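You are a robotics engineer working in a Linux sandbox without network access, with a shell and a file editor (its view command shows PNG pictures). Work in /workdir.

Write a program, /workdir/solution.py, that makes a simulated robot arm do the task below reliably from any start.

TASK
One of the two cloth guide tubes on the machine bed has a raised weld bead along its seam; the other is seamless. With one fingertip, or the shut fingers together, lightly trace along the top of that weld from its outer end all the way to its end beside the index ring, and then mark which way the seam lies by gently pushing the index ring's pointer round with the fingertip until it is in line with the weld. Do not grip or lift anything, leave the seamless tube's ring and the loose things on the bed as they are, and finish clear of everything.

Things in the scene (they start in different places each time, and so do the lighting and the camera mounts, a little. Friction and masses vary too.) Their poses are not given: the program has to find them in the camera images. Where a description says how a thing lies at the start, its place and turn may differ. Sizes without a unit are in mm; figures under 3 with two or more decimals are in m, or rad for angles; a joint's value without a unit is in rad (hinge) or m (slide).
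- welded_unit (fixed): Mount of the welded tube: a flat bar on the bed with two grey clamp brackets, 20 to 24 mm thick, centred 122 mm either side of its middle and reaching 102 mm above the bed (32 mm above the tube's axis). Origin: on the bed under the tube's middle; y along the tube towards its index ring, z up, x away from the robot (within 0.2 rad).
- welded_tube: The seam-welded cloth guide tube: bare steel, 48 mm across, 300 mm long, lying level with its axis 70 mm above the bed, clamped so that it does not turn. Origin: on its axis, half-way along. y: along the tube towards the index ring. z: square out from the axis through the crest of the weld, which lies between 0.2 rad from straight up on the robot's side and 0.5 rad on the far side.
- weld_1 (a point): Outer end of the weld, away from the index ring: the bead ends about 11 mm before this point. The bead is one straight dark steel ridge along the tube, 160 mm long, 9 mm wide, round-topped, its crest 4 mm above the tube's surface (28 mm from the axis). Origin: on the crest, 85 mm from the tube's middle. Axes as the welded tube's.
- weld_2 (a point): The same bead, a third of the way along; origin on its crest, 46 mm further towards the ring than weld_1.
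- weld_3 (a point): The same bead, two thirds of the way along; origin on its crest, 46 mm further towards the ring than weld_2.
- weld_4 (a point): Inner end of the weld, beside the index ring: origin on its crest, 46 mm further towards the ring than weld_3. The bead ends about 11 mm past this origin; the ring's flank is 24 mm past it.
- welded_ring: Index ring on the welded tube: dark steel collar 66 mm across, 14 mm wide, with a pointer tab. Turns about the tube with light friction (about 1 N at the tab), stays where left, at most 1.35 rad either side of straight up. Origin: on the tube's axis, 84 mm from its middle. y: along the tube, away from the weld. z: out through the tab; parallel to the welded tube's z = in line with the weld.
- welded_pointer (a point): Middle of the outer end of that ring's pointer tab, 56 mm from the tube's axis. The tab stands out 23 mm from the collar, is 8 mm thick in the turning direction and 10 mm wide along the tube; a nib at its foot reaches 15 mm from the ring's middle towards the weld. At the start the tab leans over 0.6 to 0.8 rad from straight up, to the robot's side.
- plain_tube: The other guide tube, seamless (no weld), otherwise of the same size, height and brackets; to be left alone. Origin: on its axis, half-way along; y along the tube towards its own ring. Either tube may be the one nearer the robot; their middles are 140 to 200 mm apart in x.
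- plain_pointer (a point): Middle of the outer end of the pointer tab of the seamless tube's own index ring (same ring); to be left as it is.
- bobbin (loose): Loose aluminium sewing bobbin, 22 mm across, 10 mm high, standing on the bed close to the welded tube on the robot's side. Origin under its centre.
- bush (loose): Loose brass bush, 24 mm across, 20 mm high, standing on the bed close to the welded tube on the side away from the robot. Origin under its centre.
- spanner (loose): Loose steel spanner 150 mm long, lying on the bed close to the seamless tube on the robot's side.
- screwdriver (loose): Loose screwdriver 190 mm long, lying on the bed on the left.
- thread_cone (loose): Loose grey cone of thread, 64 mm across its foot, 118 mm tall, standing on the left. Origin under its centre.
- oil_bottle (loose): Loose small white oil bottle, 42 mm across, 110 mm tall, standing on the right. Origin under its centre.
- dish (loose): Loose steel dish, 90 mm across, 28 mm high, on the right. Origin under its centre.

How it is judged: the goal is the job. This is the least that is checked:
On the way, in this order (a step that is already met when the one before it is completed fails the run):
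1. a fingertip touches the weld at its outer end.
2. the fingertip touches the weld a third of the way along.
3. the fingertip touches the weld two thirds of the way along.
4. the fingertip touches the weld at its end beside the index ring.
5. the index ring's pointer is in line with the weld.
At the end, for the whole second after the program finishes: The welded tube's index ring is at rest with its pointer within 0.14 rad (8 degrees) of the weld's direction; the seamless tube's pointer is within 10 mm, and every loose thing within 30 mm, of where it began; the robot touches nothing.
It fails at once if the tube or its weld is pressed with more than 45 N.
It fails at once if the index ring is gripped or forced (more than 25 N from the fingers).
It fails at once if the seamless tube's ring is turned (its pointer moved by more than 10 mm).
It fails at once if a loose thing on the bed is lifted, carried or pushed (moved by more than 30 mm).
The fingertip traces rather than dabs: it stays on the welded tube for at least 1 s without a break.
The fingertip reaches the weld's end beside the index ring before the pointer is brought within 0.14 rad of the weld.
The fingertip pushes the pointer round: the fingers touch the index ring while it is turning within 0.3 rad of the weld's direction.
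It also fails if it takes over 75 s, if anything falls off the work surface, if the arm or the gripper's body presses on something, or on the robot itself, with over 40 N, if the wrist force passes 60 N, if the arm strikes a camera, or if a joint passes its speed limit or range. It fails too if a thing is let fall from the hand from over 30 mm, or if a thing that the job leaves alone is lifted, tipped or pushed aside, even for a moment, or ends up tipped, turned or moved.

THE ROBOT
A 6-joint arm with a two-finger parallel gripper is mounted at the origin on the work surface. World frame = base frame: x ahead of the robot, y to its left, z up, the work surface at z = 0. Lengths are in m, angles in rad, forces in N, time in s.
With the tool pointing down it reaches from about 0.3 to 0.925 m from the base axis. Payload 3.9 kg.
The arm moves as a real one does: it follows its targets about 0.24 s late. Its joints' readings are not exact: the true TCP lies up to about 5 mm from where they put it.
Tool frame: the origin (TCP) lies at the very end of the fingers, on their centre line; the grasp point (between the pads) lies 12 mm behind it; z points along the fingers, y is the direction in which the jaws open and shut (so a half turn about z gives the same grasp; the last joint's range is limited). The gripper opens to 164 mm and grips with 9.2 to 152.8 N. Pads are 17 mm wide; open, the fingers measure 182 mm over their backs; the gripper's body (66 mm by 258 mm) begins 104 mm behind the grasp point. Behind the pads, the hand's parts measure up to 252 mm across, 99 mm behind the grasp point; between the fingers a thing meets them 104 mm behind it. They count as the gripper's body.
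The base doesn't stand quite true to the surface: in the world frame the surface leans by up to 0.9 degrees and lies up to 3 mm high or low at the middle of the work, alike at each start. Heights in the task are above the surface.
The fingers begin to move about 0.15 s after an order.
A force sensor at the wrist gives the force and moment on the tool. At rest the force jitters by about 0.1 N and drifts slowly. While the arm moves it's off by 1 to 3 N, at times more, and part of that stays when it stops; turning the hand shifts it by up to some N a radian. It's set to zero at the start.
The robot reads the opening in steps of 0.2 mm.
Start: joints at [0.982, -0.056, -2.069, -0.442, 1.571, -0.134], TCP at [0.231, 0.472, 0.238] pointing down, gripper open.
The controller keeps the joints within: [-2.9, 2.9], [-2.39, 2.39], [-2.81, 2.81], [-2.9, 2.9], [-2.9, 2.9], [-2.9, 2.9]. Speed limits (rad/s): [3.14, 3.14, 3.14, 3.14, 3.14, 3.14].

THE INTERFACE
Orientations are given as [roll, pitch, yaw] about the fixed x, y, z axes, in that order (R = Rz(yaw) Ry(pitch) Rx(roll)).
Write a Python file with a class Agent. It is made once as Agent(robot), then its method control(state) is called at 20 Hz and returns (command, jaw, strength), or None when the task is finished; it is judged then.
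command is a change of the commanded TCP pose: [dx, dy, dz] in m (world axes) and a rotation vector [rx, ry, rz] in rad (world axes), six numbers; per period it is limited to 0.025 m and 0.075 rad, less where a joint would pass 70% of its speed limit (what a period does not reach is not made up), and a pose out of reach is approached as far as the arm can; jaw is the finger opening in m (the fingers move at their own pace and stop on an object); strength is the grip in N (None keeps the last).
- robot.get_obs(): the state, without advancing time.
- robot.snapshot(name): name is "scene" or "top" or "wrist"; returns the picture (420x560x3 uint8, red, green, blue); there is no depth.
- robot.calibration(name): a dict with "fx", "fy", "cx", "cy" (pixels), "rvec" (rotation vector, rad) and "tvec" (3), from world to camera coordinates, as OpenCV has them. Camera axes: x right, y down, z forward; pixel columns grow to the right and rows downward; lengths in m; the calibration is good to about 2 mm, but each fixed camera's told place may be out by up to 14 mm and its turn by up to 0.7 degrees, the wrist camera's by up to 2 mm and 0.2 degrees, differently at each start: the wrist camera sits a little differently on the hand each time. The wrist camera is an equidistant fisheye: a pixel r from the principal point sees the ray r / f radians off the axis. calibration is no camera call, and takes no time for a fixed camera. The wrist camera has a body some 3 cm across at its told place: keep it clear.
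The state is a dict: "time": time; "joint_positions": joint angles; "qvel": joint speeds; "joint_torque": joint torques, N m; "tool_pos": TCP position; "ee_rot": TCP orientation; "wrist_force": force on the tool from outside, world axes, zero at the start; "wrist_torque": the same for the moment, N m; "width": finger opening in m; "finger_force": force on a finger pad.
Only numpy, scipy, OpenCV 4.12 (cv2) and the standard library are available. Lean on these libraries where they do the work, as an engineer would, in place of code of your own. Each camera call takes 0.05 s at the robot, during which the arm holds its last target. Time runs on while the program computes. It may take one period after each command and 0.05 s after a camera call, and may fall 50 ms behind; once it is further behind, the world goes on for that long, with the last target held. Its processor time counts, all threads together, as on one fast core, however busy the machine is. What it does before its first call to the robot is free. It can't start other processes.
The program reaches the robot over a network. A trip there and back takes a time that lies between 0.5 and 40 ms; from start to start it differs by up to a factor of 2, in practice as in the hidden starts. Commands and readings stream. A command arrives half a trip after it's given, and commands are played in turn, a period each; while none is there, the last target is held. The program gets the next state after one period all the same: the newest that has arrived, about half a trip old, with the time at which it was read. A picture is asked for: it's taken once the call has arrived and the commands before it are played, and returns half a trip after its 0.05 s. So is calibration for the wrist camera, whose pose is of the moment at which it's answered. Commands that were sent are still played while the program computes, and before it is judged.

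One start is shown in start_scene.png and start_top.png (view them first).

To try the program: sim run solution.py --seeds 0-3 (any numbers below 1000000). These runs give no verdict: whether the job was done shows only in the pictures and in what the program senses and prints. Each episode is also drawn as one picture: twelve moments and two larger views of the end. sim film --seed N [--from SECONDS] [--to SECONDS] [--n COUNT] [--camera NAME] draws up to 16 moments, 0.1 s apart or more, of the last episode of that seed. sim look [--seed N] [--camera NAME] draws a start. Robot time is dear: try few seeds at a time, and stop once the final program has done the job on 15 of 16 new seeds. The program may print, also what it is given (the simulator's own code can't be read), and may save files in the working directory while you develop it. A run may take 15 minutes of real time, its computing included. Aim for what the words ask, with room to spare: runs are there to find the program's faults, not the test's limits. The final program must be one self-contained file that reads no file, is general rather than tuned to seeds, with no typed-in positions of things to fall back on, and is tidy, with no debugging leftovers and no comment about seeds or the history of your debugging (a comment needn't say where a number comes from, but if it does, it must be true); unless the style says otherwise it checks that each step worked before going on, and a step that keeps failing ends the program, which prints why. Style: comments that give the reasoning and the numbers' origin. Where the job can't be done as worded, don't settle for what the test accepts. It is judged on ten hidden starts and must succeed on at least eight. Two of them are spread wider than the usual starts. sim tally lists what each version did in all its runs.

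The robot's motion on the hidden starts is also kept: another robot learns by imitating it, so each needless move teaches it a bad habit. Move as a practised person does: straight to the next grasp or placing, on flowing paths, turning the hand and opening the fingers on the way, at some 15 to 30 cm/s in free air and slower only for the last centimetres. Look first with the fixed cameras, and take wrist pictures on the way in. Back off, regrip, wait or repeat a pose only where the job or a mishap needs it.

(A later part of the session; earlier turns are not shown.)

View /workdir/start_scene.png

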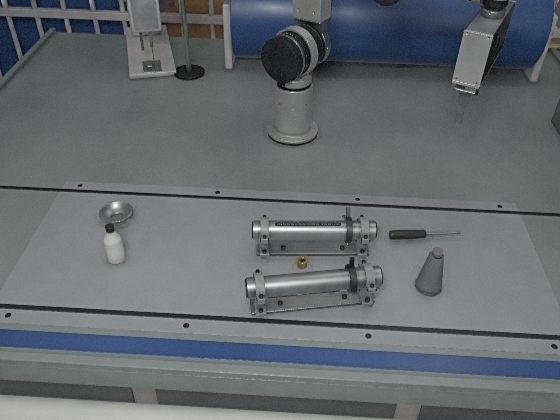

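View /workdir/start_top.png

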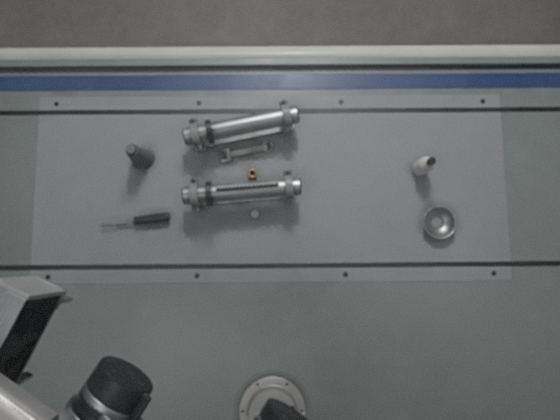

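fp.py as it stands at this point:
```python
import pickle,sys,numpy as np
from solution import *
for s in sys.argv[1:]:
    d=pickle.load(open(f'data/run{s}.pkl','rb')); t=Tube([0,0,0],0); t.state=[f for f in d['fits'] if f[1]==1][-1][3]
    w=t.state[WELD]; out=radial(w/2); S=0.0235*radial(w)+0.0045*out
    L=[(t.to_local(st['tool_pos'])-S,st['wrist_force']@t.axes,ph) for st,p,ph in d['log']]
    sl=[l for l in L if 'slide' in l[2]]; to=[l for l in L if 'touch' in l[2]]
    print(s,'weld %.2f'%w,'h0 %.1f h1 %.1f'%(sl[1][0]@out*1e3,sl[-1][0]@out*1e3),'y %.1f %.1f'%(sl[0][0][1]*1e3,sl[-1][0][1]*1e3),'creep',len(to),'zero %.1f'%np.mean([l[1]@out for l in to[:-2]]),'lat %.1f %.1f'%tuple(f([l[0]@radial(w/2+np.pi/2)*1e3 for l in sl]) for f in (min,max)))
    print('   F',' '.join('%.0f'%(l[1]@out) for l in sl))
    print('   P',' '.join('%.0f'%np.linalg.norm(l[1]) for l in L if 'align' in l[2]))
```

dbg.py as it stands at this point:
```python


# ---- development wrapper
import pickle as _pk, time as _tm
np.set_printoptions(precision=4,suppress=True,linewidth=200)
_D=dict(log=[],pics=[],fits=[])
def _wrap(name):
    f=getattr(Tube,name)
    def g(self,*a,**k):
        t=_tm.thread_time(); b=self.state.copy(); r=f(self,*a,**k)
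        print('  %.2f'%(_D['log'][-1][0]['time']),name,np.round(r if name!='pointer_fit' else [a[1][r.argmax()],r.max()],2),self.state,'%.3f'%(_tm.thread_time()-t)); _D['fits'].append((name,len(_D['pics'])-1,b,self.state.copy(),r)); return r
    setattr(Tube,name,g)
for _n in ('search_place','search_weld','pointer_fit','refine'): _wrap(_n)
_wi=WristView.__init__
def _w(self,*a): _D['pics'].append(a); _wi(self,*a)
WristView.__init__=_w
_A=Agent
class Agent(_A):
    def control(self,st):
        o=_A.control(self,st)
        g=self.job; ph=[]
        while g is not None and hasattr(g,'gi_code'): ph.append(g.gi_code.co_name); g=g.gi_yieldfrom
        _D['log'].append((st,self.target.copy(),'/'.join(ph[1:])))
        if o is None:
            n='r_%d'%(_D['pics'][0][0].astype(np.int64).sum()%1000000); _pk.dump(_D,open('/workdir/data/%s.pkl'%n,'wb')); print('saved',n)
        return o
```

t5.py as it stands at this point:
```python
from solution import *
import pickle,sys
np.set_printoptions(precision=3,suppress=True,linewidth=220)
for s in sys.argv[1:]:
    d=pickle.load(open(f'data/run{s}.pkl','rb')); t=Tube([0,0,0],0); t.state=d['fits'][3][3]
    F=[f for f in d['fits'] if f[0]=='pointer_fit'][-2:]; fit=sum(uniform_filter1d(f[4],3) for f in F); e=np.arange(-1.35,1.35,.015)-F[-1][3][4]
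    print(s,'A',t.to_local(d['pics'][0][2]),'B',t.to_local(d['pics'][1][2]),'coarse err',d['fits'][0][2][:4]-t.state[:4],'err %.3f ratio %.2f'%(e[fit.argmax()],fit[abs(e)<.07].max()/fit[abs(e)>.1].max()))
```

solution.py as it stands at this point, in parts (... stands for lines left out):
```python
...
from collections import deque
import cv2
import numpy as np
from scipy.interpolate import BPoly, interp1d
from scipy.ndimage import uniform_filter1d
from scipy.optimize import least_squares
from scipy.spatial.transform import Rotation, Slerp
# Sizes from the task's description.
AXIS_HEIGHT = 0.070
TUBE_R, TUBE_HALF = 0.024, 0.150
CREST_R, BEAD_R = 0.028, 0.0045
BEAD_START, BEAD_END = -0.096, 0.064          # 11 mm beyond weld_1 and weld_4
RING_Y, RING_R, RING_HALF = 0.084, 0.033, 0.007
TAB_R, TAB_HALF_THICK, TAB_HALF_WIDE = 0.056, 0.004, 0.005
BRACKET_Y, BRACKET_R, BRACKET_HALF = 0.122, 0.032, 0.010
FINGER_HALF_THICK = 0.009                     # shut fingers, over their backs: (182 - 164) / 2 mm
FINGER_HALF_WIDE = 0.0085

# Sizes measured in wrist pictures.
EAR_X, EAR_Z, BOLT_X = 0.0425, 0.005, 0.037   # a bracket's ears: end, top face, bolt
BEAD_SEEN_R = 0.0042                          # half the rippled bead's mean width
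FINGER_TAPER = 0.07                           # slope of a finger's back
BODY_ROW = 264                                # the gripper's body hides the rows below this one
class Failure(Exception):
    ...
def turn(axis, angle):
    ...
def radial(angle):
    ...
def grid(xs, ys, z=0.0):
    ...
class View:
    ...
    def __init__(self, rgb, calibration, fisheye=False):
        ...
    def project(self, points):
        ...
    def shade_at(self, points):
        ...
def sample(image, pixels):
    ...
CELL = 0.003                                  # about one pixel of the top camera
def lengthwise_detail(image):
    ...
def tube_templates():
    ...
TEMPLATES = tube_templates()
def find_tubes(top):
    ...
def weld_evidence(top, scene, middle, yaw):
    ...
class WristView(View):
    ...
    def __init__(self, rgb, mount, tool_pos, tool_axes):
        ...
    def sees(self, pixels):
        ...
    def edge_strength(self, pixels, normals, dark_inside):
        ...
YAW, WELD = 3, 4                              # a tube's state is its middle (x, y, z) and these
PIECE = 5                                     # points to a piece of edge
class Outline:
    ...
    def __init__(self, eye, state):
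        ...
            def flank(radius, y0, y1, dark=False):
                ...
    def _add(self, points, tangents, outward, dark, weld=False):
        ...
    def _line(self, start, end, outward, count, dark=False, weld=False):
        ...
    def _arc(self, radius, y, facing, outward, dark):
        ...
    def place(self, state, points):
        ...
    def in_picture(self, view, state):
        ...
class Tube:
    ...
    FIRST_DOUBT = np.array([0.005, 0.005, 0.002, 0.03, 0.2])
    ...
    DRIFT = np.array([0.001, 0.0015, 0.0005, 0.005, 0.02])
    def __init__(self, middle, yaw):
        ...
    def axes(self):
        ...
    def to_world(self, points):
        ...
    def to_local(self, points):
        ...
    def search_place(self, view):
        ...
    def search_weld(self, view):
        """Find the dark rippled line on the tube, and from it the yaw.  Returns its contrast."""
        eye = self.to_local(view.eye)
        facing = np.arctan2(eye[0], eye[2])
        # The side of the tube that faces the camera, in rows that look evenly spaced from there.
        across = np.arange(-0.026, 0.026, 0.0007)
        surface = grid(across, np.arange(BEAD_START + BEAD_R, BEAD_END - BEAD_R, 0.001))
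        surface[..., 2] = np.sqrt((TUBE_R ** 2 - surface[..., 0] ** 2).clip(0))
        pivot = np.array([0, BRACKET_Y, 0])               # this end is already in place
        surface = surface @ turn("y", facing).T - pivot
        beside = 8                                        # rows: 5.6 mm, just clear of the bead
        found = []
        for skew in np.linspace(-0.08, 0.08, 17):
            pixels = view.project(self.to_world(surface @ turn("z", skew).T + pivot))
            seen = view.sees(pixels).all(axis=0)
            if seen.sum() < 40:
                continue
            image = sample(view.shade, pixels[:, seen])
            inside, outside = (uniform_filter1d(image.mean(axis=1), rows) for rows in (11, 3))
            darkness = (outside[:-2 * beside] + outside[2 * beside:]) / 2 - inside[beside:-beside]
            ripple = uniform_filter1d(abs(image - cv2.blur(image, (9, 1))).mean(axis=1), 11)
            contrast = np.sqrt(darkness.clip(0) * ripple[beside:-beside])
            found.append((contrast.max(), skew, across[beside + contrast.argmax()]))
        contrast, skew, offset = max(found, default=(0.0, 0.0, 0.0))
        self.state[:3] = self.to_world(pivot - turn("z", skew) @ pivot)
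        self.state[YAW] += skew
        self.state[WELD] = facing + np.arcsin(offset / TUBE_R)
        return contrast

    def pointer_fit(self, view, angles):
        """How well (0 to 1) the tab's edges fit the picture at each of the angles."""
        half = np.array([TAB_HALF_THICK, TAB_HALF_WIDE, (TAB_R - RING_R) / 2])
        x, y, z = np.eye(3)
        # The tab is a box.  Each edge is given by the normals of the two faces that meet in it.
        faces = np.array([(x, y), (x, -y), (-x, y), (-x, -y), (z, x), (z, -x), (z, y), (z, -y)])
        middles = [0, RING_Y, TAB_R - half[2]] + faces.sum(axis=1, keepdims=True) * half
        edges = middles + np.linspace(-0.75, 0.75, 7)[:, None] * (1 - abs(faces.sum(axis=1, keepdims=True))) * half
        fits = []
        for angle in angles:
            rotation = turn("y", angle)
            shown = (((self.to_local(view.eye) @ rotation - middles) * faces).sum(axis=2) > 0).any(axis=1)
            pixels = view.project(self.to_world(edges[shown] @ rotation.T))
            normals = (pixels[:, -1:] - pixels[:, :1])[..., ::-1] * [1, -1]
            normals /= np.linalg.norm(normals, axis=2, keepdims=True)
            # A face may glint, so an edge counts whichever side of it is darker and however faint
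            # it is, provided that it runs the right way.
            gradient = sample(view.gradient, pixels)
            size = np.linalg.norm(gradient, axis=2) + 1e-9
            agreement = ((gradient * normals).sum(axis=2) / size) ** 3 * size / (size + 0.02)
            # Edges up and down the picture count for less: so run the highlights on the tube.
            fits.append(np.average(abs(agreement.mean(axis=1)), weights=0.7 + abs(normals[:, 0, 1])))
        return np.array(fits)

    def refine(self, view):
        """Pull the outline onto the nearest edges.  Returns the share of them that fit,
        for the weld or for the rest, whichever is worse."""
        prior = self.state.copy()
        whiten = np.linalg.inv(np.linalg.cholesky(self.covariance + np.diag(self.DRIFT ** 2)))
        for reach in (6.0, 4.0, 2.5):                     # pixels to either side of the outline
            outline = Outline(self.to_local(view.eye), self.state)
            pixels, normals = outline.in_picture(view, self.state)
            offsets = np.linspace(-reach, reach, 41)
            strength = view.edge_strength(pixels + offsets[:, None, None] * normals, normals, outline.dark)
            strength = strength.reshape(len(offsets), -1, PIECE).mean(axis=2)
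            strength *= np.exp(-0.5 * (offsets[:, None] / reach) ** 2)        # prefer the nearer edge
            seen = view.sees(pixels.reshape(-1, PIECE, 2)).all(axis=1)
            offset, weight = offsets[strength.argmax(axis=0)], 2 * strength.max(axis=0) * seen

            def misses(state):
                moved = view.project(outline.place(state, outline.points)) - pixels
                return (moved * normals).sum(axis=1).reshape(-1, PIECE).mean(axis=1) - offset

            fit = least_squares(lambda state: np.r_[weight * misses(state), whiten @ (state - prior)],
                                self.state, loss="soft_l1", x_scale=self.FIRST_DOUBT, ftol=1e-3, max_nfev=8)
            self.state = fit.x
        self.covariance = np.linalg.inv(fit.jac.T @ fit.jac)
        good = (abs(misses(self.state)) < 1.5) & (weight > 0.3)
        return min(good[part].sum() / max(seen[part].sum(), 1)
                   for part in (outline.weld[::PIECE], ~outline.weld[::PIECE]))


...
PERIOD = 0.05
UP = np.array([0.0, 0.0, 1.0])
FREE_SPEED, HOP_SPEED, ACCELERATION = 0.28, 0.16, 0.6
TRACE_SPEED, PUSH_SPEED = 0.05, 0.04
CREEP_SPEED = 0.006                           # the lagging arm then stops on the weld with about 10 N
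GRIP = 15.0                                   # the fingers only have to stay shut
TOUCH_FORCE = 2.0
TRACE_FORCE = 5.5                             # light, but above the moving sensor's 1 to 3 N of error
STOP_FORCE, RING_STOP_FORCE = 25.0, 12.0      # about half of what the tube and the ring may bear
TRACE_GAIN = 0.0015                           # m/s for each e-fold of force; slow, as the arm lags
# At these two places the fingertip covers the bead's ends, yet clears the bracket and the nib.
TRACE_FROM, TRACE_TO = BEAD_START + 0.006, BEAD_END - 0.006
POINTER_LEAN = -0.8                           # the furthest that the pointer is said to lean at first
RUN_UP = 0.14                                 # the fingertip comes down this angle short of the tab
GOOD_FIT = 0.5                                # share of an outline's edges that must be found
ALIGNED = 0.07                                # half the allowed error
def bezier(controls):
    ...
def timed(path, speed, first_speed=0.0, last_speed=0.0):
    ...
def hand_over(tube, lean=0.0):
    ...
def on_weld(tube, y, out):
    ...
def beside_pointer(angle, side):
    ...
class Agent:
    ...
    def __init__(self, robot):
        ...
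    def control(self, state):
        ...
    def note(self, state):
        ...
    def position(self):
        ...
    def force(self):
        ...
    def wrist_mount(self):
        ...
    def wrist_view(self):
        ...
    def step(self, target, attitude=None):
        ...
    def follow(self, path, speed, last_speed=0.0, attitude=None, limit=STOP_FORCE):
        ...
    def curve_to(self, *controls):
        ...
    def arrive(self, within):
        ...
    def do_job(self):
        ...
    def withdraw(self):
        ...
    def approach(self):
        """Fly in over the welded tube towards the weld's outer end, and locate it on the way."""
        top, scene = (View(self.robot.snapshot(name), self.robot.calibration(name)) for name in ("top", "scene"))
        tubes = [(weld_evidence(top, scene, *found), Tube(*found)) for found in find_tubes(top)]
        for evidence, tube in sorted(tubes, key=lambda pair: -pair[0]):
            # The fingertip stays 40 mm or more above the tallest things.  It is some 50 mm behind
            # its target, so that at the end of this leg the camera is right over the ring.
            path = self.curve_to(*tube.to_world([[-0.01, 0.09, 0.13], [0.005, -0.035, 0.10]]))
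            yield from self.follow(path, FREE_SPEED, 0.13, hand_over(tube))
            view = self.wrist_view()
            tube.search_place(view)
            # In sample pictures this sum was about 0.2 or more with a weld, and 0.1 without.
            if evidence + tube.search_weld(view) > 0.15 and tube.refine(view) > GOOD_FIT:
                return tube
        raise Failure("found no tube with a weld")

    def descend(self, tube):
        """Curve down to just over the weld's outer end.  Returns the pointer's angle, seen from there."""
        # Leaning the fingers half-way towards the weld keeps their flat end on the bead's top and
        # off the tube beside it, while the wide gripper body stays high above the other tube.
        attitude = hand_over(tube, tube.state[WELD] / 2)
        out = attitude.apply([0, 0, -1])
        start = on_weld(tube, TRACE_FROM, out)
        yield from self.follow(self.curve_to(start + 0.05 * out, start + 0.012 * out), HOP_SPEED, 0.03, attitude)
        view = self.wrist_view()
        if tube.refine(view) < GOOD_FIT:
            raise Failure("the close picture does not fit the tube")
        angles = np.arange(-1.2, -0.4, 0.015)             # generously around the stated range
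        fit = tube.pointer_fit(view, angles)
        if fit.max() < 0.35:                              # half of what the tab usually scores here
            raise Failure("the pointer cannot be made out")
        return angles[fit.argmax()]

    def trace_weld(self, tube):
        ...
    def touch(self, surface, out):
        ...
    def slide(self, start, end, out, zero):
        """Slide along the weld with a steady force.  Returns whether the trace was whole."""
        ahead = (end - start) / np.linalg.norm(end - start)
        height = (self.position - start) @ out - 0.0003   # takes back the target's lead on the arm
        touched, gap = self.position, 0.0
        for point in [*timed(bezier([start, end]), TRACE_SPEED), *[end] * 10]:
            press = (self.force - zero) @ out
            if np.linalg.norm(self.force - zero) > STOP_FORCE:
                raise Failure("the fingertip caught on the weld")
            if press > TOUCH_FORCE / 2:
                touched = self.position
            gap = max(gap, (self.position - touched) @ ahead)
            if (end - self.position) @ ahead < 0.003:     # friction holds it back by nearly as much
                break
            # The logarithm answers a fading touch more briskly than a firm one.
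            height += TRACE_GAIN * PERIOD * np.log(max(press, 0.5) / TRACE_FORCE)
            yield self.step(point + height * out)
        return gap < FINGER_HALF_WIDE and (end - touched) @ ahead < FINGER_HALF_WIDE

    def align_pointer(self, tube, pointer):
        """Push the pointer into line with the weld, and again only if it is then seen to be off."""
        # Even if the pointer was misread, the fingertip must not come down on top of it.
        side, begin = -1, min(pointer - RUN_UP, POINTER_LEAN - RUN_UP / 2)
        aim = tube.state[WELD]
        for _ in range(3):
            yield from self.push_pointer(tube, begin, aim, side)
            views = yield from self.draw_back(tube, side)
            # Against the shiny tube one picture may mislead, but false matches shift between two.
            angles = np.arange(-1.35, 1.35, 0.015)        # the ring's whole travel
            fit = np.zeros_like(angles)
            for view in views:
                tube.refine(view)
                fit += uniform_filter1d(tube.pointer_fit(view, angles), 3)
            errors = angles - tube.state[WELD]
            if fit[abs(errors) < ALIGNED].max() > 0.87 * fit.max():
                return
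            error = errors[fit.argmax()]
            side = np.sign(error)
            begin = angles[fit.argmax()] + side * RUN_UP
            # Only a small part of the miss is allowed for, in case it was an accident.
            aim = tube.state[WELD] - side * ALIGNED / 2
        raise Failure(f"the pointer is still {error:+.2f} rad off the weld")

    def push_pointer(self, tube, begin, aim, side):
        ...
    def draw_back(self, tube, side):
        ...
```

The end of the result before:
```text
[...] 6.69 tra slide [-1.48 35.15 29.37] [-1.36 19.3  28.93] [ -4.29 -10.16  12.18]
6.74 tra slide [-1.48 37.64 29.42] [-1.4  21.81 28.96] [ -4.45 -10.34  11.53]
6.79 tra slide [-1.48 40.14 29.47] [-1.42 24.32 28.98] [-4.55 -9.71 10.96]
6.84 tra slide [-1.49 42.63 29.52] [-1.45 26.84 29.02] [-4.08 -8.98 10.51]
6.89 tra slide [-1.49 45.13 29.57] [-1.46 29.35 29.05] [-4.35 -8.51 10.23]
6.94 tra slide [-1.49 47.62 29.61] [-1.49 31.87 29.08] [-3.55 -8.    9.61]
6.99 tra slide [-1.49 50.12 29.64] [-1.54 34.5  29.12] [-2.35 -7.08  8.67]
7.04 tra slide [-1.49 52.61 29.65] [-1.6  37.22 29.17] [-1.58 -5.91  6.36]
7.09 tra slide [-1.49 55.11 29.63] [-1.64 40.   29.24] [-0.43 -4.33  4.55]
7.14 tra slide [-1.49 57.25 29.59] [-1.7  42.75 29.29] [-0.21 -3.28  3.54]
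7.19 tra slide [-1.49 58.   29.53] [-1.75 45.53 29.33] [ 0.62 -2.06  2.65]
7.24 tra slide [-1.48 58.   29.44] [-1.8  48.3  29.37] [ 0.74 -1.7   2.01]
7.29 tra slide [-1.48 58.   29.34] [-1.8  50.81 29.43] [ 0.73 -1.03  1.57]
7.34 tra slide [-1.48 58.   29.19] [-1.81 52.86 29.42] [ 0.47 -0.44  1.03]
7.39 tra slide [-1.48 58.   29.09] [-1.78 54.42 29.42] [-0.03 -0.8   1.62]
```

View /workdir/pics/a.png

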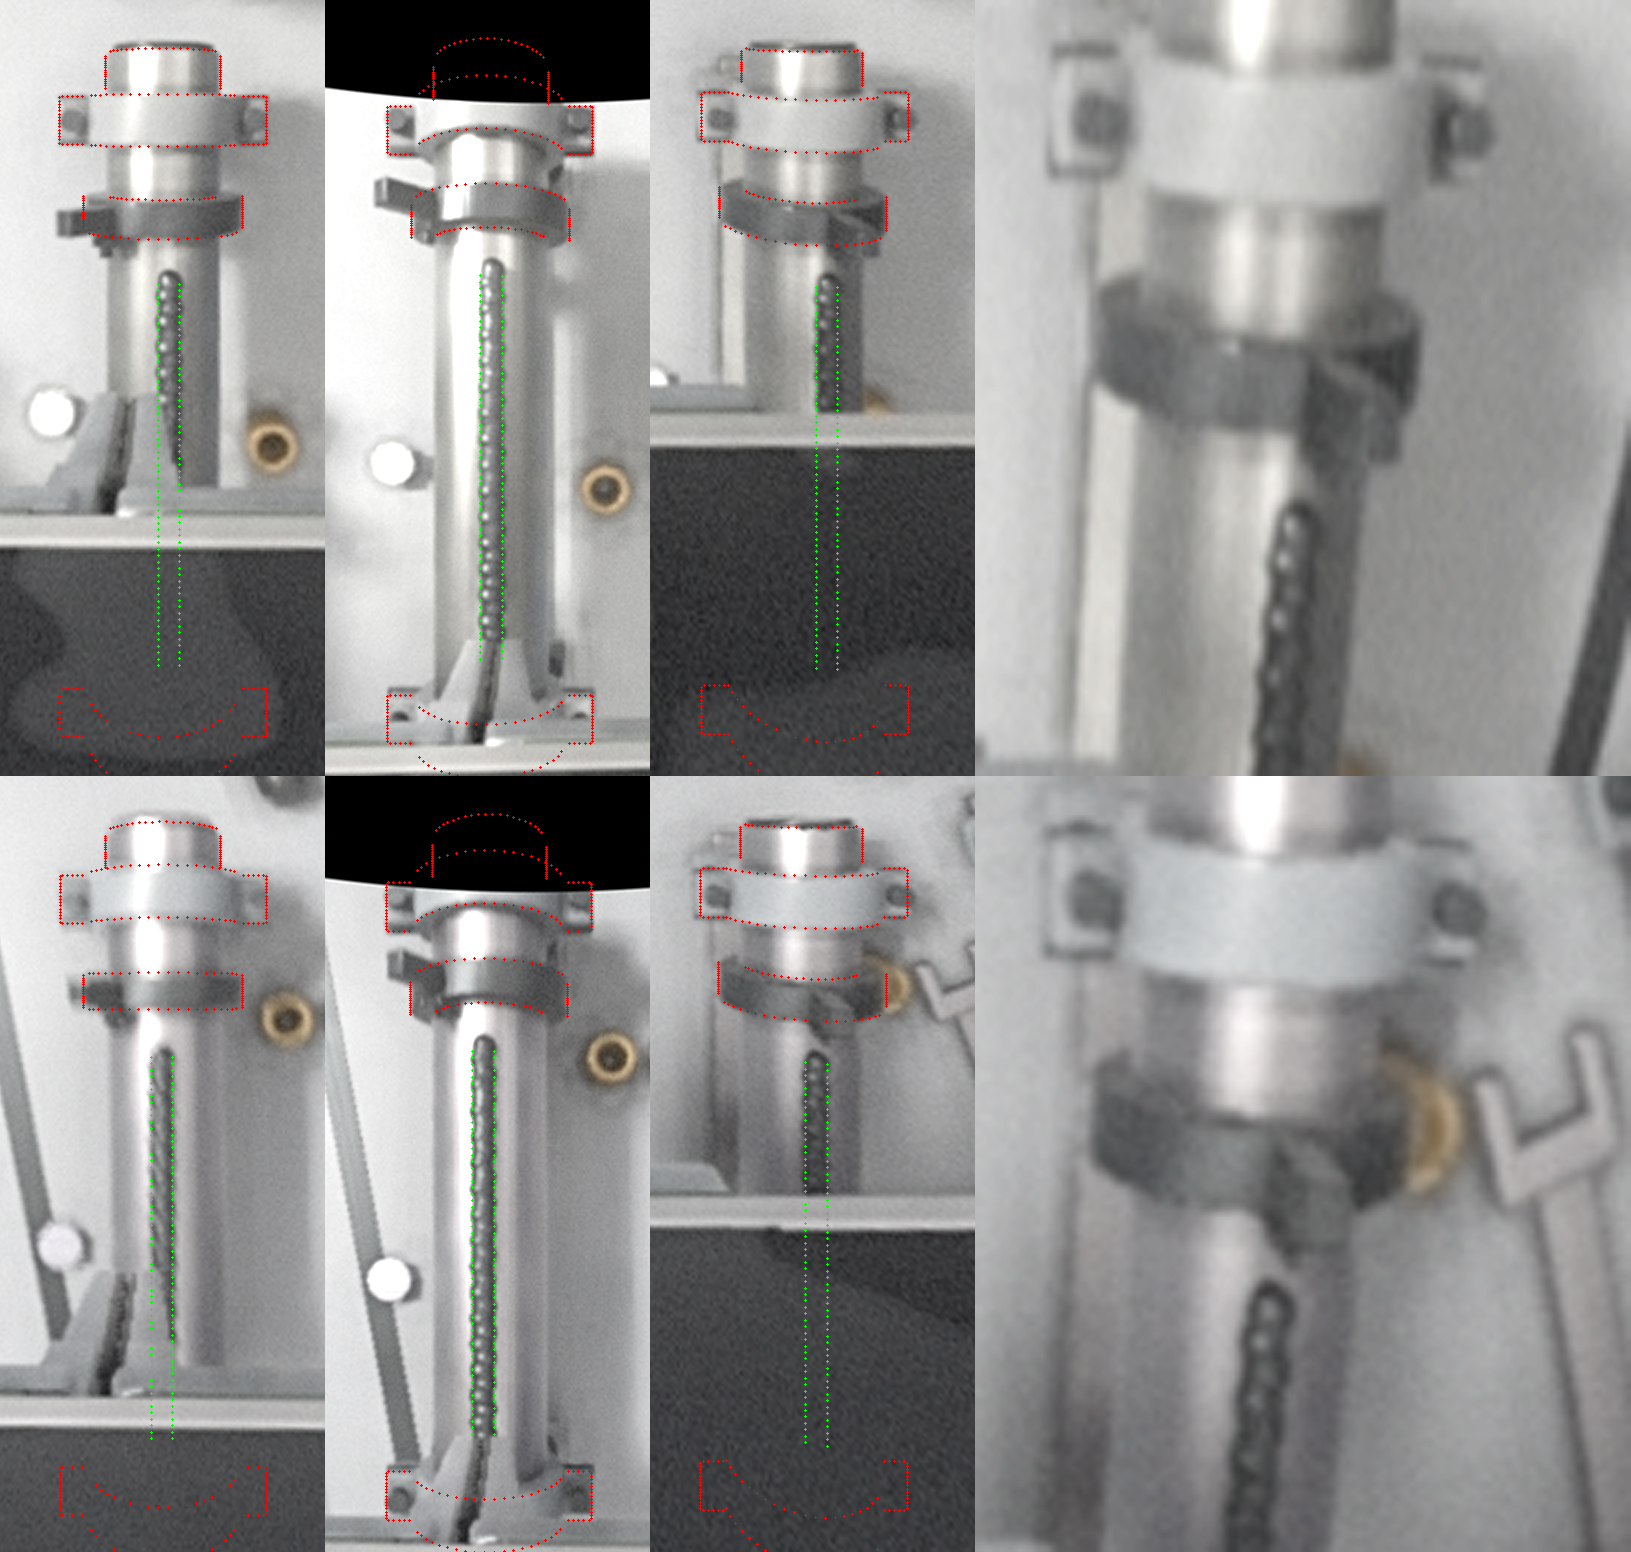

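```bash
cd /workdir; cat > t6.py <<'E'
from solution import *
import pickle,glob
np.set_printoptions(precision=2,suppress=True,linewidth=220)
half = np.array([TAB_HALF_THICK, TAB_HALF_WIDE, (TAB_R - RING_R) / 2]); middle = np.array([0, RING_Y, TAB_R - half[2]]); x,y,z=np.eye(3)
def feats(v,t,ang):
    R=turn('y',ang); eye=t.to_local(v.eye)@R; pr=lambda P:v.project(t.to_world(np.array(P)@R.T))
    P=[];foot=[]
    for a, b in ((x, y), (x, -y), (-x, y), (-x, -y), (z, x), (z, -x), (z, y), (z, -y),(-z,x),(-z,-x)):
        e=middle+(a+b)*half; s=eye-e
        if s@a>0 or s@b>0: P.append(e+np.linspace(-.75,.75,7)[:,None]*(1-abs(a+b))*half); foot.append(a[2]<0)
    foot=np.array(foot); out=[]
    for dy in (-.0006,0,.0006):
        px=pr(np.array(P)+[0,dy,0]); n=(px[:,-1:]-px[:,:1])[...,::-1]*[1,-1]; n/=np.linalg.norm(n,axis=-1,keepdims=True)
        g=sample(v.gradient,px); m=np.linalg.norm(g,axis=-1); c=(g*n).sum(-1)/(m+1e-9)
        e=abs((c**3*m/(m+0.02)).mean(1)); w=abs(n[:,0,1])+.7
        out.append([np.average(e[~foot],weights=w[~foot]),np.average(e,weights=w)])
    g=sample(v.gradient,pr(grid(np.linspace(-.0022,.0022,5),RING_Y+np.linspace(-.003,.003,7),TAB_R))); m=np.linalg.norm(g,axis=-1); top=(m/(m+.05)).mean()
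    # collar's far edge, seen through the tab's core
    core=grid([0],RING_Y+np.linspace(-.003,.003,5))[0][:,None]+np.linspace(RING_R+.003,TAB_R-.001,15)[:,None]*z
    g=sample(v.gradient,pr(core))[...,1].clip(0); arc=(g/(g+.05)).mean()
    s=v.shade_at(t.to_world(grid([-.004,-.0007,.0007,.004],np.linspace(.0695,.0725,4),.034)@R.T)).mean(1); nib=np.tanh(((s[0]+s[3])-(s[1]+s[2]))/2/.3)
    return [*out[1],np.max(out,0)[1],top,arc,nib]
A=np.arange(-.6,.601,0.015); D={}
for f in sorted(glob.glob('data/run*.pkl')):
    d=pickle.load(open(f,'rb')); F=[]
    for k in range(2,len(d['pics'])):
        t=Tube([0,0,0],0); t.state=[q for q in d['fits'] if q[0]=='refine'][k][3][:5].copy(); v=WristView(*d['pics'][k]); t.covariance/=10; t.refine(v)
        F.append([feats(v,t,a+t.state[WELD]) for a in A])
    D[f[8:-4]]=np.mean(F,0)
near=abs(A)<.07; far=abs(A)>.11; print(list(D))
for W in ([1,0,0,0,0,0],[0,1,0,0,0,0],[0,0,1,0,0,0],[0,1,0,-.3,0,0],[0,1,0,0,-.5,0],[0,1,0,0,0,.1],[0,1,0,-.3,-.5,0],[0,0,1,-.3,-.5,0],[0,1,0,-.3,0,.1],[0,1,0,-.3,-.5,.1],[0,1,0,-.2,-.3,.2]):
    S=[uniform_filter1d(F@W,3) for F in D.values()]; print(W,'\n  margin',np.array([s[near].max()-s[far].max() for s in S]),'\n  at    ',np.array([A[s.argmax()] for s in S]))
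E
OMP_NUM_THREADS=1 python3 t6.py
```

```text
['0', '100', '101', '102', '103', '20', '27', '35', '4', '52', '901', '9018', '902', '9027']
[1, 0, 0, 0, 0, 0] 
  margin [ 0.14  0.08 -0.01 -0.02  0.11  0.03  0.1   0.1  -0.02  0.16 -0.02  0.14  0.04  0.19] 
  at     [-0.03  0.   -0.31 -0.12  0.   -0.03  0.03 -0.01 -0.16 -0.04  0.12  0.03 -0.03  0.06]
[0, 1, 0, 0, 0, 0] 
  margin [ 0.15  0.07 -0.01  0.    0.14  0.01  0.11  0.07 -0.01  0.16  0.01  0.1   0.    0.19] 
  at     [-0.03  0.   -0.31 -0.03  0.   -0.04  0.03 -0.06 -0.16 -0.04 -0.04  0.03 -0.03  0.06]
[0, 0, 1, 0, 0, 0] 
  margin [0.12 0.06 0.04 0.02 0.15 0.06 0.14 0.06 0.02 0.1  0.09 0.1  0.01 0.19] 
  at     [-0.03 -0.01 -0.04 -0.03  0.   -0.04  0.03 -0.06 -0.01 -0.04 -0.04  0.03 -0.01  0.05]
[0, 1, 0, -0.3, 0, 0] 
  margin [0.16 0.12 0.04 0.01 0.18 0.04 0.16 0.06 0.   0.16 0.01 0.18 0.01 0.23] 
  at     [-0.03  0.   -0.04 -0.03  0.   -0.03  0.05 -0.06 -0.01 -0.04 -0.04  0.03 -0.03  0.06]
[0, 1, 0, 0, -0.5, 0] 
  margin [ 0.16  0.09  0.02 -0.05  0.16 -0.1   0.22  0.1  -0.03  0.21 -0.09  0.11  0.02  0.27] 
  at     [-0.03  0.   -0.04 -0.12  0.   -0.13  0.03 -0.01 -0.16 -0.04  0.21  0.03 -0.03  0.05]
[0, 1, 0, 0, 0, 0.1] 
  margin [ 0.2   0.15  0.11  0.1   0.24  0.09  0.21  0.18  0.06  0.25  0.01  0.15 -0.    0.26] 
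  at     [-0.03  0.   -0.04 -0.03  0.   -0.04  0.03 -0.01 -0.01 -0.04 -0.04  0.03 -0.21  0.05]
[0, 1, 0, -0.3, -0.5, 0] 
  margin [ 0.18  0.14  0.06 -0.04  0.2  -0.08  0.15  0.08 -0.02  0.21 -0.1   0.2   0.03  0.21] 
  at     [-0.03  0.   -0.04 -0.12  0.   -0.13  0.05 -0.06 -0.16 -0.04  0.21  0.03 -0.03  0.06]
[0, 0, 1, -0.3, -0.5, 0] 
  margin [ 0.16  0.13  0.11 -0.03  0.21 -0.02  0.17  0.08  0.    0.16 -0.02  0.19  0.04  0.21] 
  at     [-0.03  0.   -0.04 -0.12  0.   -0.13  0.03 -0.06  0.   -0.04  0.21  0.03 -0.01  0.05]
[0, 1, 0, -0.3, 0, 0.1] 
  margin [0.21 0.18 0.16 0.11 0.28 0.11 0.23 0.17 0.07 0.25 0.03 0.23 0.01 0.27] 
  at     [-0.03  0.   -0.04 -0.03  0.   -0.03  0.03 -0.06 -0.01 -0.04 -0.03  0.03 -0.01  0.05]
[0, 1, 0, -0.3, -0.5, 0.1] 
  margin [ 0.26  0.22  0.19  0.05  0.3   0.01  0.19  0.19  0.04  0.3  -0.07  0.25  0.02  0.21] 
  at     [-0.03  0.   -0.04 -0.03  0.   -0.03  0.03 -0.06 -0.01 -0.04  0.21  0.03 -0.03  0.05]
[0, 1, 0, -0.2, -0.3, 0.2] 
  margin [ 0.31  0.27  0.28  0.16  0.39  0.12  0.26  0.24  0.12  0.37 -0.02  0.28  0.02  0.25] 
  at     [-0.01  0.   -0.04 -0.03  0.   -0.03  0.03 -0.04 -0.01 -0.04  0.12  0.03 -0.01  0.05]
```

```bash
cd /workdir; python3 - <<'E'
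def cut(a,b,new):
    global s
    i=s.index(a); j=s.index(b,i) if b else len(s); s=s[:i]+new+s[j:]
def rep(a,b):
    global s
    assert a in s,a
    s=s.replace(a,b)
s=open('vision.py').read()
cut("    def pointer_fit","    def refine",'''    def pointer_fit(self, view, angles):
        """How well the pointer fits the picture at each of the angles: up to about 1."""
        half = np.array([TAB_HALF_THICK, TAB_HALF_WIDE, (TAB_R - RING_R) / 2])
        x, y, z = np.eye(3)
        # The tab is a box.  Each edge is given by the normals of the two faces that meet in it.
        faces = np.array([(x, y), (x, -y), (-x, y), (-x, -y), (z, x), (z, -x), (z, y), (z, -y), (-z, x), (-z, -x)])
        sides = faces.sum(axis=1, keepdims=True)
        middles = [0, RING_Y, TAB_R - half[2]] + sides * half
        edges = middles + np.linspace(-0.75, 0.75, 7)[:, None] * (1 - abs(sides)) * half
        edges = np.array([edges + shift * y for shift in (-0.0006, 0, 0.0006)])   # the ring's doubt
        end_face = grid(np.linspace(-0.0022, 0.0022, 5), RING_Y + np.linspace(-0.003, 0.003, 7), TAB_R)
        # Two rows of points on the narrow nib, between two rows beside it.
        nib = grid([-0.004, -0.0007, 0.0007, 0.004], NIB_Y + np.linspace(0.0005, 0.0035, 4), RING_R + 0.001)
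        fits = []
        for angle in angles:
            rotation = self.axes @ turn("y", angle)
            eye = (view.eye - self.state[:3]) @ rotation
            shown = (((eye - middles) * faces).sum(axis=2) > 0).any(axis=1)
            on_edges, on_face, on_nib = (view.project(points @ rotation.T + self.state[:3])
                                         for points in (np.concatenate(edges[:, shown]), end_face, nib))
            normals = (on_edges[:, -1:] - on_edges[:, :1])[..., ::-1] * [1, -1]
            normals /= np.linalg.norm(normals, axis=2, keepdims=True)
            # A face may glint, so an edge counts whichever side of it is darker and however faint
            # it is, provided that it runs the right way.
            gradient = sample(view.gradient, on_edges)
            size = np.linalg.norm(gradient, axis=2) + 1e-9
            agreement = abs((((gradient * normals).sum(axis=2) / size) ** 3 * size / (size + 0.02)).mean(axis=1))
            # Edges up and down the picture count for less: so run the highlights on the tube.
            weights = 0.7 + abs(normals[:, 0, 1])
            outline = np.average(agreement.reshape(3, -1), axis=1, weights=weights.reshape(3, -1)).max()
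            # Two lesser signs: the flat end face is evenly lit, and the nib is darker than the tube.
            mottle = np.linalg.norm(sample(view.gradient, on_face), axis=2)
            darkness = sample(view.shade, on_nib).mean(axis=1) @ [0.5, -0.5, -0.5, 0.5]
            fits.append(outline - 0.3 * (mottle / (mottle + 0.05)).mean() + 0.1 * np.tanh(darkness / 0.3))
        return uniform_filter1d(fits, 3)

''')
rep("BRACKET_Y, BRACKET_R, BRACKET_HALF =","NIB_Y = RING_Y - 0.015\nBRACKET_Y, BRACKET_R, BRACKET_HALF =")
rep("if seen.sum() < 40:","if seen.sum() < 25:                           # mm of the bead in sight")
open('vision.py','w').write(s)
s=open('motion.py').read()
rep("""It is some 50 mm behind
            # its target, so that at the end of this leg the camera is right over the ring.""","""It is some 45 mm behind
            # its target, so at the end of this leg the camera sees the ring and half of the weld.""")
rep("[[-0.01, 0.09, 0.13], [0.005, -0.035, 0.10]]","[[-0.01, 0.04, 0.145], [0.005, -0.058, 0.10]]")
rep("FREE_SPEED, 0.13, hand","FREE_SPEED, 0.12, hand")
rep("if fit.max() < 0.35:  ","if fit.max() < 0.3:   ")
rep("fit += uniform_filter1d(tube.pointer_fit(view, angles), 3)","fit += tube.pointer_fit(view, angles) / len(views)")
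rep("angles = np.arange(-1.35, 1.35, 0.015)        # the ring's whole travel","angles = np.arange(pointer - RUN_UP, tube.state[WELD] + 0.5, 0.015)")
rep("""            if fit[abs(errors) < ALIGNED].max() > 0.87 * fit.max():
""","""            if fit[abs(errors) < ALIGNED].max() > fit.max() - 0.05:   # no other angle is clearly better
""")
rep("TRACE_GAIN = 0.0015                           # m/s for each e-fold of force; slow, as the arm lags","""# The arm lags and is stiff, some 10 N/mm near its base, so the force loop has to be gentle.
TRACE_CLIMB = 0.0011                          # m/s for each e-fold of force: follows the bed's lean
TRACE_GIVE = 0.00003                          # m for each N: damps the loop""")
rep("""            height += TRACE_GAIN * PERIOD * np.log(max(press, 0.5) / TRACE_FORCE)
            yield self.step(point + height * out)""","""            height += TRACE_CLIMB * PERIOD * np.log(max(press, 0.5) / TRACE_FORCE)
            yield self.step(point + (height + TRACE_GIVE * (press - TRACE_FORCE)) * out)""")
open('motion.py','w').write(s)
s=open('dbg.py').read()
rep("self.state.copy(),r)); return r","self.state.copy(),r if name!='pointer_fit' else (a[1],r))); return r")
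open('dbg.py','w').write(s)
s=open('t5.py').read()
rep("fit=sum(uniform_filter1d(f[4],3) for f in F); e=np.arange(-1.35,1.35,.015)-","fit=sum(f[4][1] for f in F)/2; e=F[0][4][0]-"); rep("ratio","margin"); rep(".max()/fit[abs(e)>.1]",".max()-fit[abs(e)>.11]")
open('t5.py','w').write(s)
E
cat vision.py motion.py > solution.py
python3 - <<'E'
import sys; sys.path.insert(0,'/workdir')
from solution import *
import pickle,glob
for f in sorted(glob.glob('data/run*.pkl')):
    d=pickle.load(open(f,'rb')); R=[q for q in d['fits'] if q[0]=='refine']; t=Tube([0,0,0],0); t.state=R[1][3][:5].copy(); v=WristView(*d['pics'][1]); t.refine(v)
    A=np.arange(-1.2,-.4,.015); s=t.pointer_fit(v,A); print(f[8:-4],'start %.2f %.2f next %.2f'%(A[s.argmax()],s.max(),s[abs(A-A[s.argmax()])>.1].max()),end=' ')
    A=np.arange(-.9,t.state[4]+.5,.015); S=[]
    for k in range(2,len(R)): t.state=R[k][3][:5].copy(); S.append(t.pointer_fit(WristView(*d['pics'][k]),A))
    s=np.mean(S,0); e=A-t.state[4]; print('end %.2f margin %.2f'%(e[s.argmax()],s[abs(e)<.07].max()-s[abs(e)>.11].max()))
E
cat > inj1.py <<'E'

_we=weld_evidence
def weld_evidence(*a):
    class F(float):
        def __neg__(s): return float(s)
    return F(_we(*a))
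_B=Agent
class Agent(_B):
    n=0; m=0
    def push_pointer(self,tube,begin,aim,side):
        self.n+=1; print('push',begin,aim,side)
        yield from _B.push_pointer(self,tube,begin,aim+(0.2 if self.n==1 else 0),side)
    def slide(self,*a):
        self.m+=1
        r=yield from _B.slide(self,*a); print('slide',r)
        return r and self.m>1
E
cat > inj2.py <<'E'

_B=Agent
class Agent(_B):
    n=0
    def push_pointer(self,tube,begin,aim,side):
        self.n+=1; print('push',begin,aim,side)
        yield from _B.push_pointer(self,tube,begin,aim-(0.13 if self.n==1 else 0),side)
E
cat solution.py dbg.py inj2.py > fault2.py; cat solution.py dbg.py inj1.py > fault1.py; sim run fault2.py --seeds 100 | tee f2.txt; grep -q "100: ran" f2.txt && sim run fault1.py --seeds 103 | tee f1.txt
mv data/$(awk '/saved/{print $2}' f2.txt).pkl data/run8100.pkl; mv data/$(awk '/saved/{print $2}' f1.txt).pkl data/run8103.pkl; python3 fp.py 8100 8103
```

```text
0 start -0.60 0.69 next 0.38 end -0.02 margin 0.26
100 start -0.60 0.49 next 0.25 end -0.01 margin 0.20
101 start -0.63 0.65 next 0.25 end -0.02 margin 0.19
102 start -0.77 0.69 next 0.43 end -0.03 margin 0.15
103 start -0.69 0.63 next 0.42 end 0.01 margin 0.30
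20 start -0.68 0.65 next 0.31 end -0.04 margin 0.13
27 start -0.57 0.51 next 0.50 end 0.02 margin 0.25
35 start -0.60 0.60 next 0.33 end -0.06 margin 0.14
4 start -0.60 0.66 next 0.35 end -0.02 margin 0.09
52 start -0.59 0.67 next 0.36 end -0.04 margin 0.19
901 start -0.65 0.50 next 0.23 end -0.04 margin 0.07
9018 start -0.74 0.67 next 0.32 end 0.01 margin 0.24
902 start -0.66 0.68 next 0.42 end 0.01 margin 0.04
9027 start -0.74 0.51 next 0.45 end 0.06 margin 0.23
seed 100: ran (16.63 s, 0.36 s of it while the program computed)
  peaks (forces smoothed over 0.04 s; joint_speed as a share of its limit): {'wrist_N': 20.91, 'joint_speed': 0.27}
  printed:
      2.21 search_place 0.44 [ 0.4384  0.116   0.07   -0.2     0.    ] 0.035
      2.21 search_weld 0.13 [ 0.4396  0.1157  0.07   -0.19   -0.0923] 0.027
      2.21 refine 0.95 [ 0.4387  0.1157  0.0697 -0.1925 -0.0653] 0.018
      2.86 refine 0.96 [ 0.4384  0.1183  0.0674 -0.1923 -0.0755] 0.020
      2.86 pointer_fit [-0.6   0.51] [ 0.4384  0.1183  0.0674 -0.1923 -0.0755] 0.013
    push -0.8700000000000001 -0.0754563442466111 -1
      11.42 refine 0.95 [ 0.4376  0.1188  0.0691 -0.1921 -0.0795] 0.024
      11.42 pointer_fit [-0.23  0.3 ] [ 0.4376  0.1188  0.0691 -0.1921 -0.0795] 0.028
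      11.42 refine 0.98 [ 0.4385  0.1185  0.069  -0.1931 -0.09  ] 0.021
      11.42 pointer_fit [-0.25  0.37] [ 0.4385  0.1185  0.069  -0.1931 -0.09  ] 0.027
    push -0.37000000000000344 -0.05503121563358267 -1.0
      15.12 refine 0.93 [ 0.4374  0.1187  0.0689 -0.194  -0.081 ] 0.024
      15.12 pointer_fit [-0.08  0.24] [ 0.4374  0.1187  0.0689 -0.194  -0.081 ] 0.025
      15.12 refine 0.95 [ 0.4383  0.1186  0.0687 -0.1945 -0.0945] 0.022
      15.12 pointer_fit [-0.08  0.4 ] [ 0.4383  0.1186  0.0687 -0.1945 -0.0945] 0.024
    saved r_478333
seed 100 drawn, picture: /workdir/pics/film_34_100.png
1 run
seed 103: ran (26.31 s, 0.28 s of it while the program computed)
  peaks (forces smoothed over 0.04 s; joint_speed as a share of its limit): {'wrist_N': 11.86, 'joint_speed': 0.34}
  printed:
      2.81 search_place 0.49 [ 0.5173 -0.0658  0.07    0.3     0.    ] 0.038
      2.81 search_weld 0.03 [ 0.5185 -0.0654  0.07    0.31    0.5689] 0.028
      4.21 search_place 0.45 [0.6797 0.0552 0.07   0.15   0.    ] 0.032
      4.21 search_weld 0.11 [0.6785 0.0551 0.07   0.14   0.0808] 0.029
      4.21 refine 0.88 [0.6777 0.0556 0.071  0.1328 0.0997] 0.024
      4.96 refine 0.96 [0.6782 0.0553 0.0708 0.1337 0.0913] 0.023
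      4.96 pointer_fit [-0.69  0.61] [0.6782 0.0553 0.0708 0.1337 0.0913] 0.016
    slide True
    slide True
    push -0.8700000000000001 0.0912656954542724 -1
      20.47 refine 0.98 [0.6779 0.0557 0.0718 0.1334 0.0924] 0.023
      20.47 pointer_fit [0.31 0.45] [0.6779 0.0557 0.0718 0.1334 0.0924] 0.033
      20.47 refine 0.93 [0.6781 0.0552 0.0713 0.1318 0.0823] 0.024
      20.47 pointer_fit [0.28 0.4 ] [0.6781 0.0552 0.0713 0.1318 0.0823] 0.032
    push 0.4349999999999976 0.047314741295021126 1.0
      24.82 refine 0.0 [0.6774 0.0555 0.0706 0.1318 0.0865] 0.021
      24.82 pointer_fit [0.07 0.36] [0.6774 0.0555 0.0706 0.1318 0.0865] 0.028
      24.82 refine 0.93 [0.6779 0.0553 0.0702 0.1301 0.0819] 0.021
      24.82 pointer_fit [0.04 0.38] [0.6779 0.0553 0.0702 0.1301 0.0819] 0.036
    saved r_668446
seed 103 drawn, picture: /workdir/pics/film_35_103.png
1 run
8100 weld -0.08 h0 0.7 h1 2.1 y -89.8 54.8 creep 16 zero 0.2 lat -0.1 0.5
   F 3 6 12 12 11 8 5 4 4 4 5 5 7 8 10 11 12 11 11 10 10 10 9 9 9 9 9 10 11 11 12 11 11 10 10 10 9 10 10 10 10 10 11 11 12 11 11 10 10 9 10 9 9 9 9 10 11 13 15 16 14 13 11 9 6 3
   P 3 3 2 2 1 1 1 1 1 1 2 1 1 0 1 2 1 2 1 2 1 0 0 0 1 1 1 1 1 0 1 1 0 0 1 1 0 1 1 1 1 1 1 1 1 1 1 1 1 1 1 1 1 1 1 0 1 1 1 1 1 0 1 1 1 1 0 1 1 1 1 1 1 1 0 1 1 1 1 1 1 0 1 0 2 2 2 1 1 1 1 1 1 1 1 0 1 1 1 1 2 2 2 1 1 0 1 1 1 1 1 0 1 1 1 1 1 2 2 1 1 1 1 1 1 1 1 1 1 1 1 1 1 1 1 1 1 1 1 1 1 1 1 1 1 1 1 2 1 1 1
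8103 weld 0.10 h0 0.3 h1 1.3 y -90.3 53.3 creep 34 zero -0.0 lat 0.3 1.1
   F 3 6 8 8 9 9 7 7 7 6 7 7 7 7 7 7 8 7 8 7 7 7 8 8 7 7 8 8 8 8 7 8 8 8 8 8 8 8 7 8 8 8 7 8 8 8 8 8 7 7 8 7 7 7 7 8 8 8 7 7 8 8 8 9 8 9 9 9 9 9 9 3 6 8 8 9 9 6 7 7 7 6 7 7 7 7 7 7 8 7 7 7 7 8 7 7 8 7 7 8 8 7 7 7 7 7 7 8 7 7 8 8 8 8 8 8 8 7 8 8 8 8 8 7 7 7 7 7 7 8 8 8 8 9 9 9 9 9 9 9 9 8
   P 10 10 9 5 1 2 2 2 2 2 2 1 1 1 0 1 1 1 1 1 1 2 1 1 1 1 1 1 1 0 1 0 0 1 1 1 1 1 1 1 1 2 1 1 1 1 2 1 1 2 1 1 1 1 1 1 1 2 2 1 1 2 1 1 2 1 1 1 1 1 1 2 1 1 0 0 0 1 1 1 1 1 1 1 1 1 0 1 0 1 0 0 1 1 0 0 0 1 1 1 1 1 1 1 0 0 1 0 1 1 1 0 0 1 1 0 1 1 1 1 1 2 1 0 0 0 1 1 1 1 1 1 1 1 0 1 1 1 1 1 1 1 1 1 1 1 1 1 1 1 1 1 1 1 2 1 1 2 1 1 1 1 1 1 1 0 1 1 0 0 1 1 0 1 1 1 1
```

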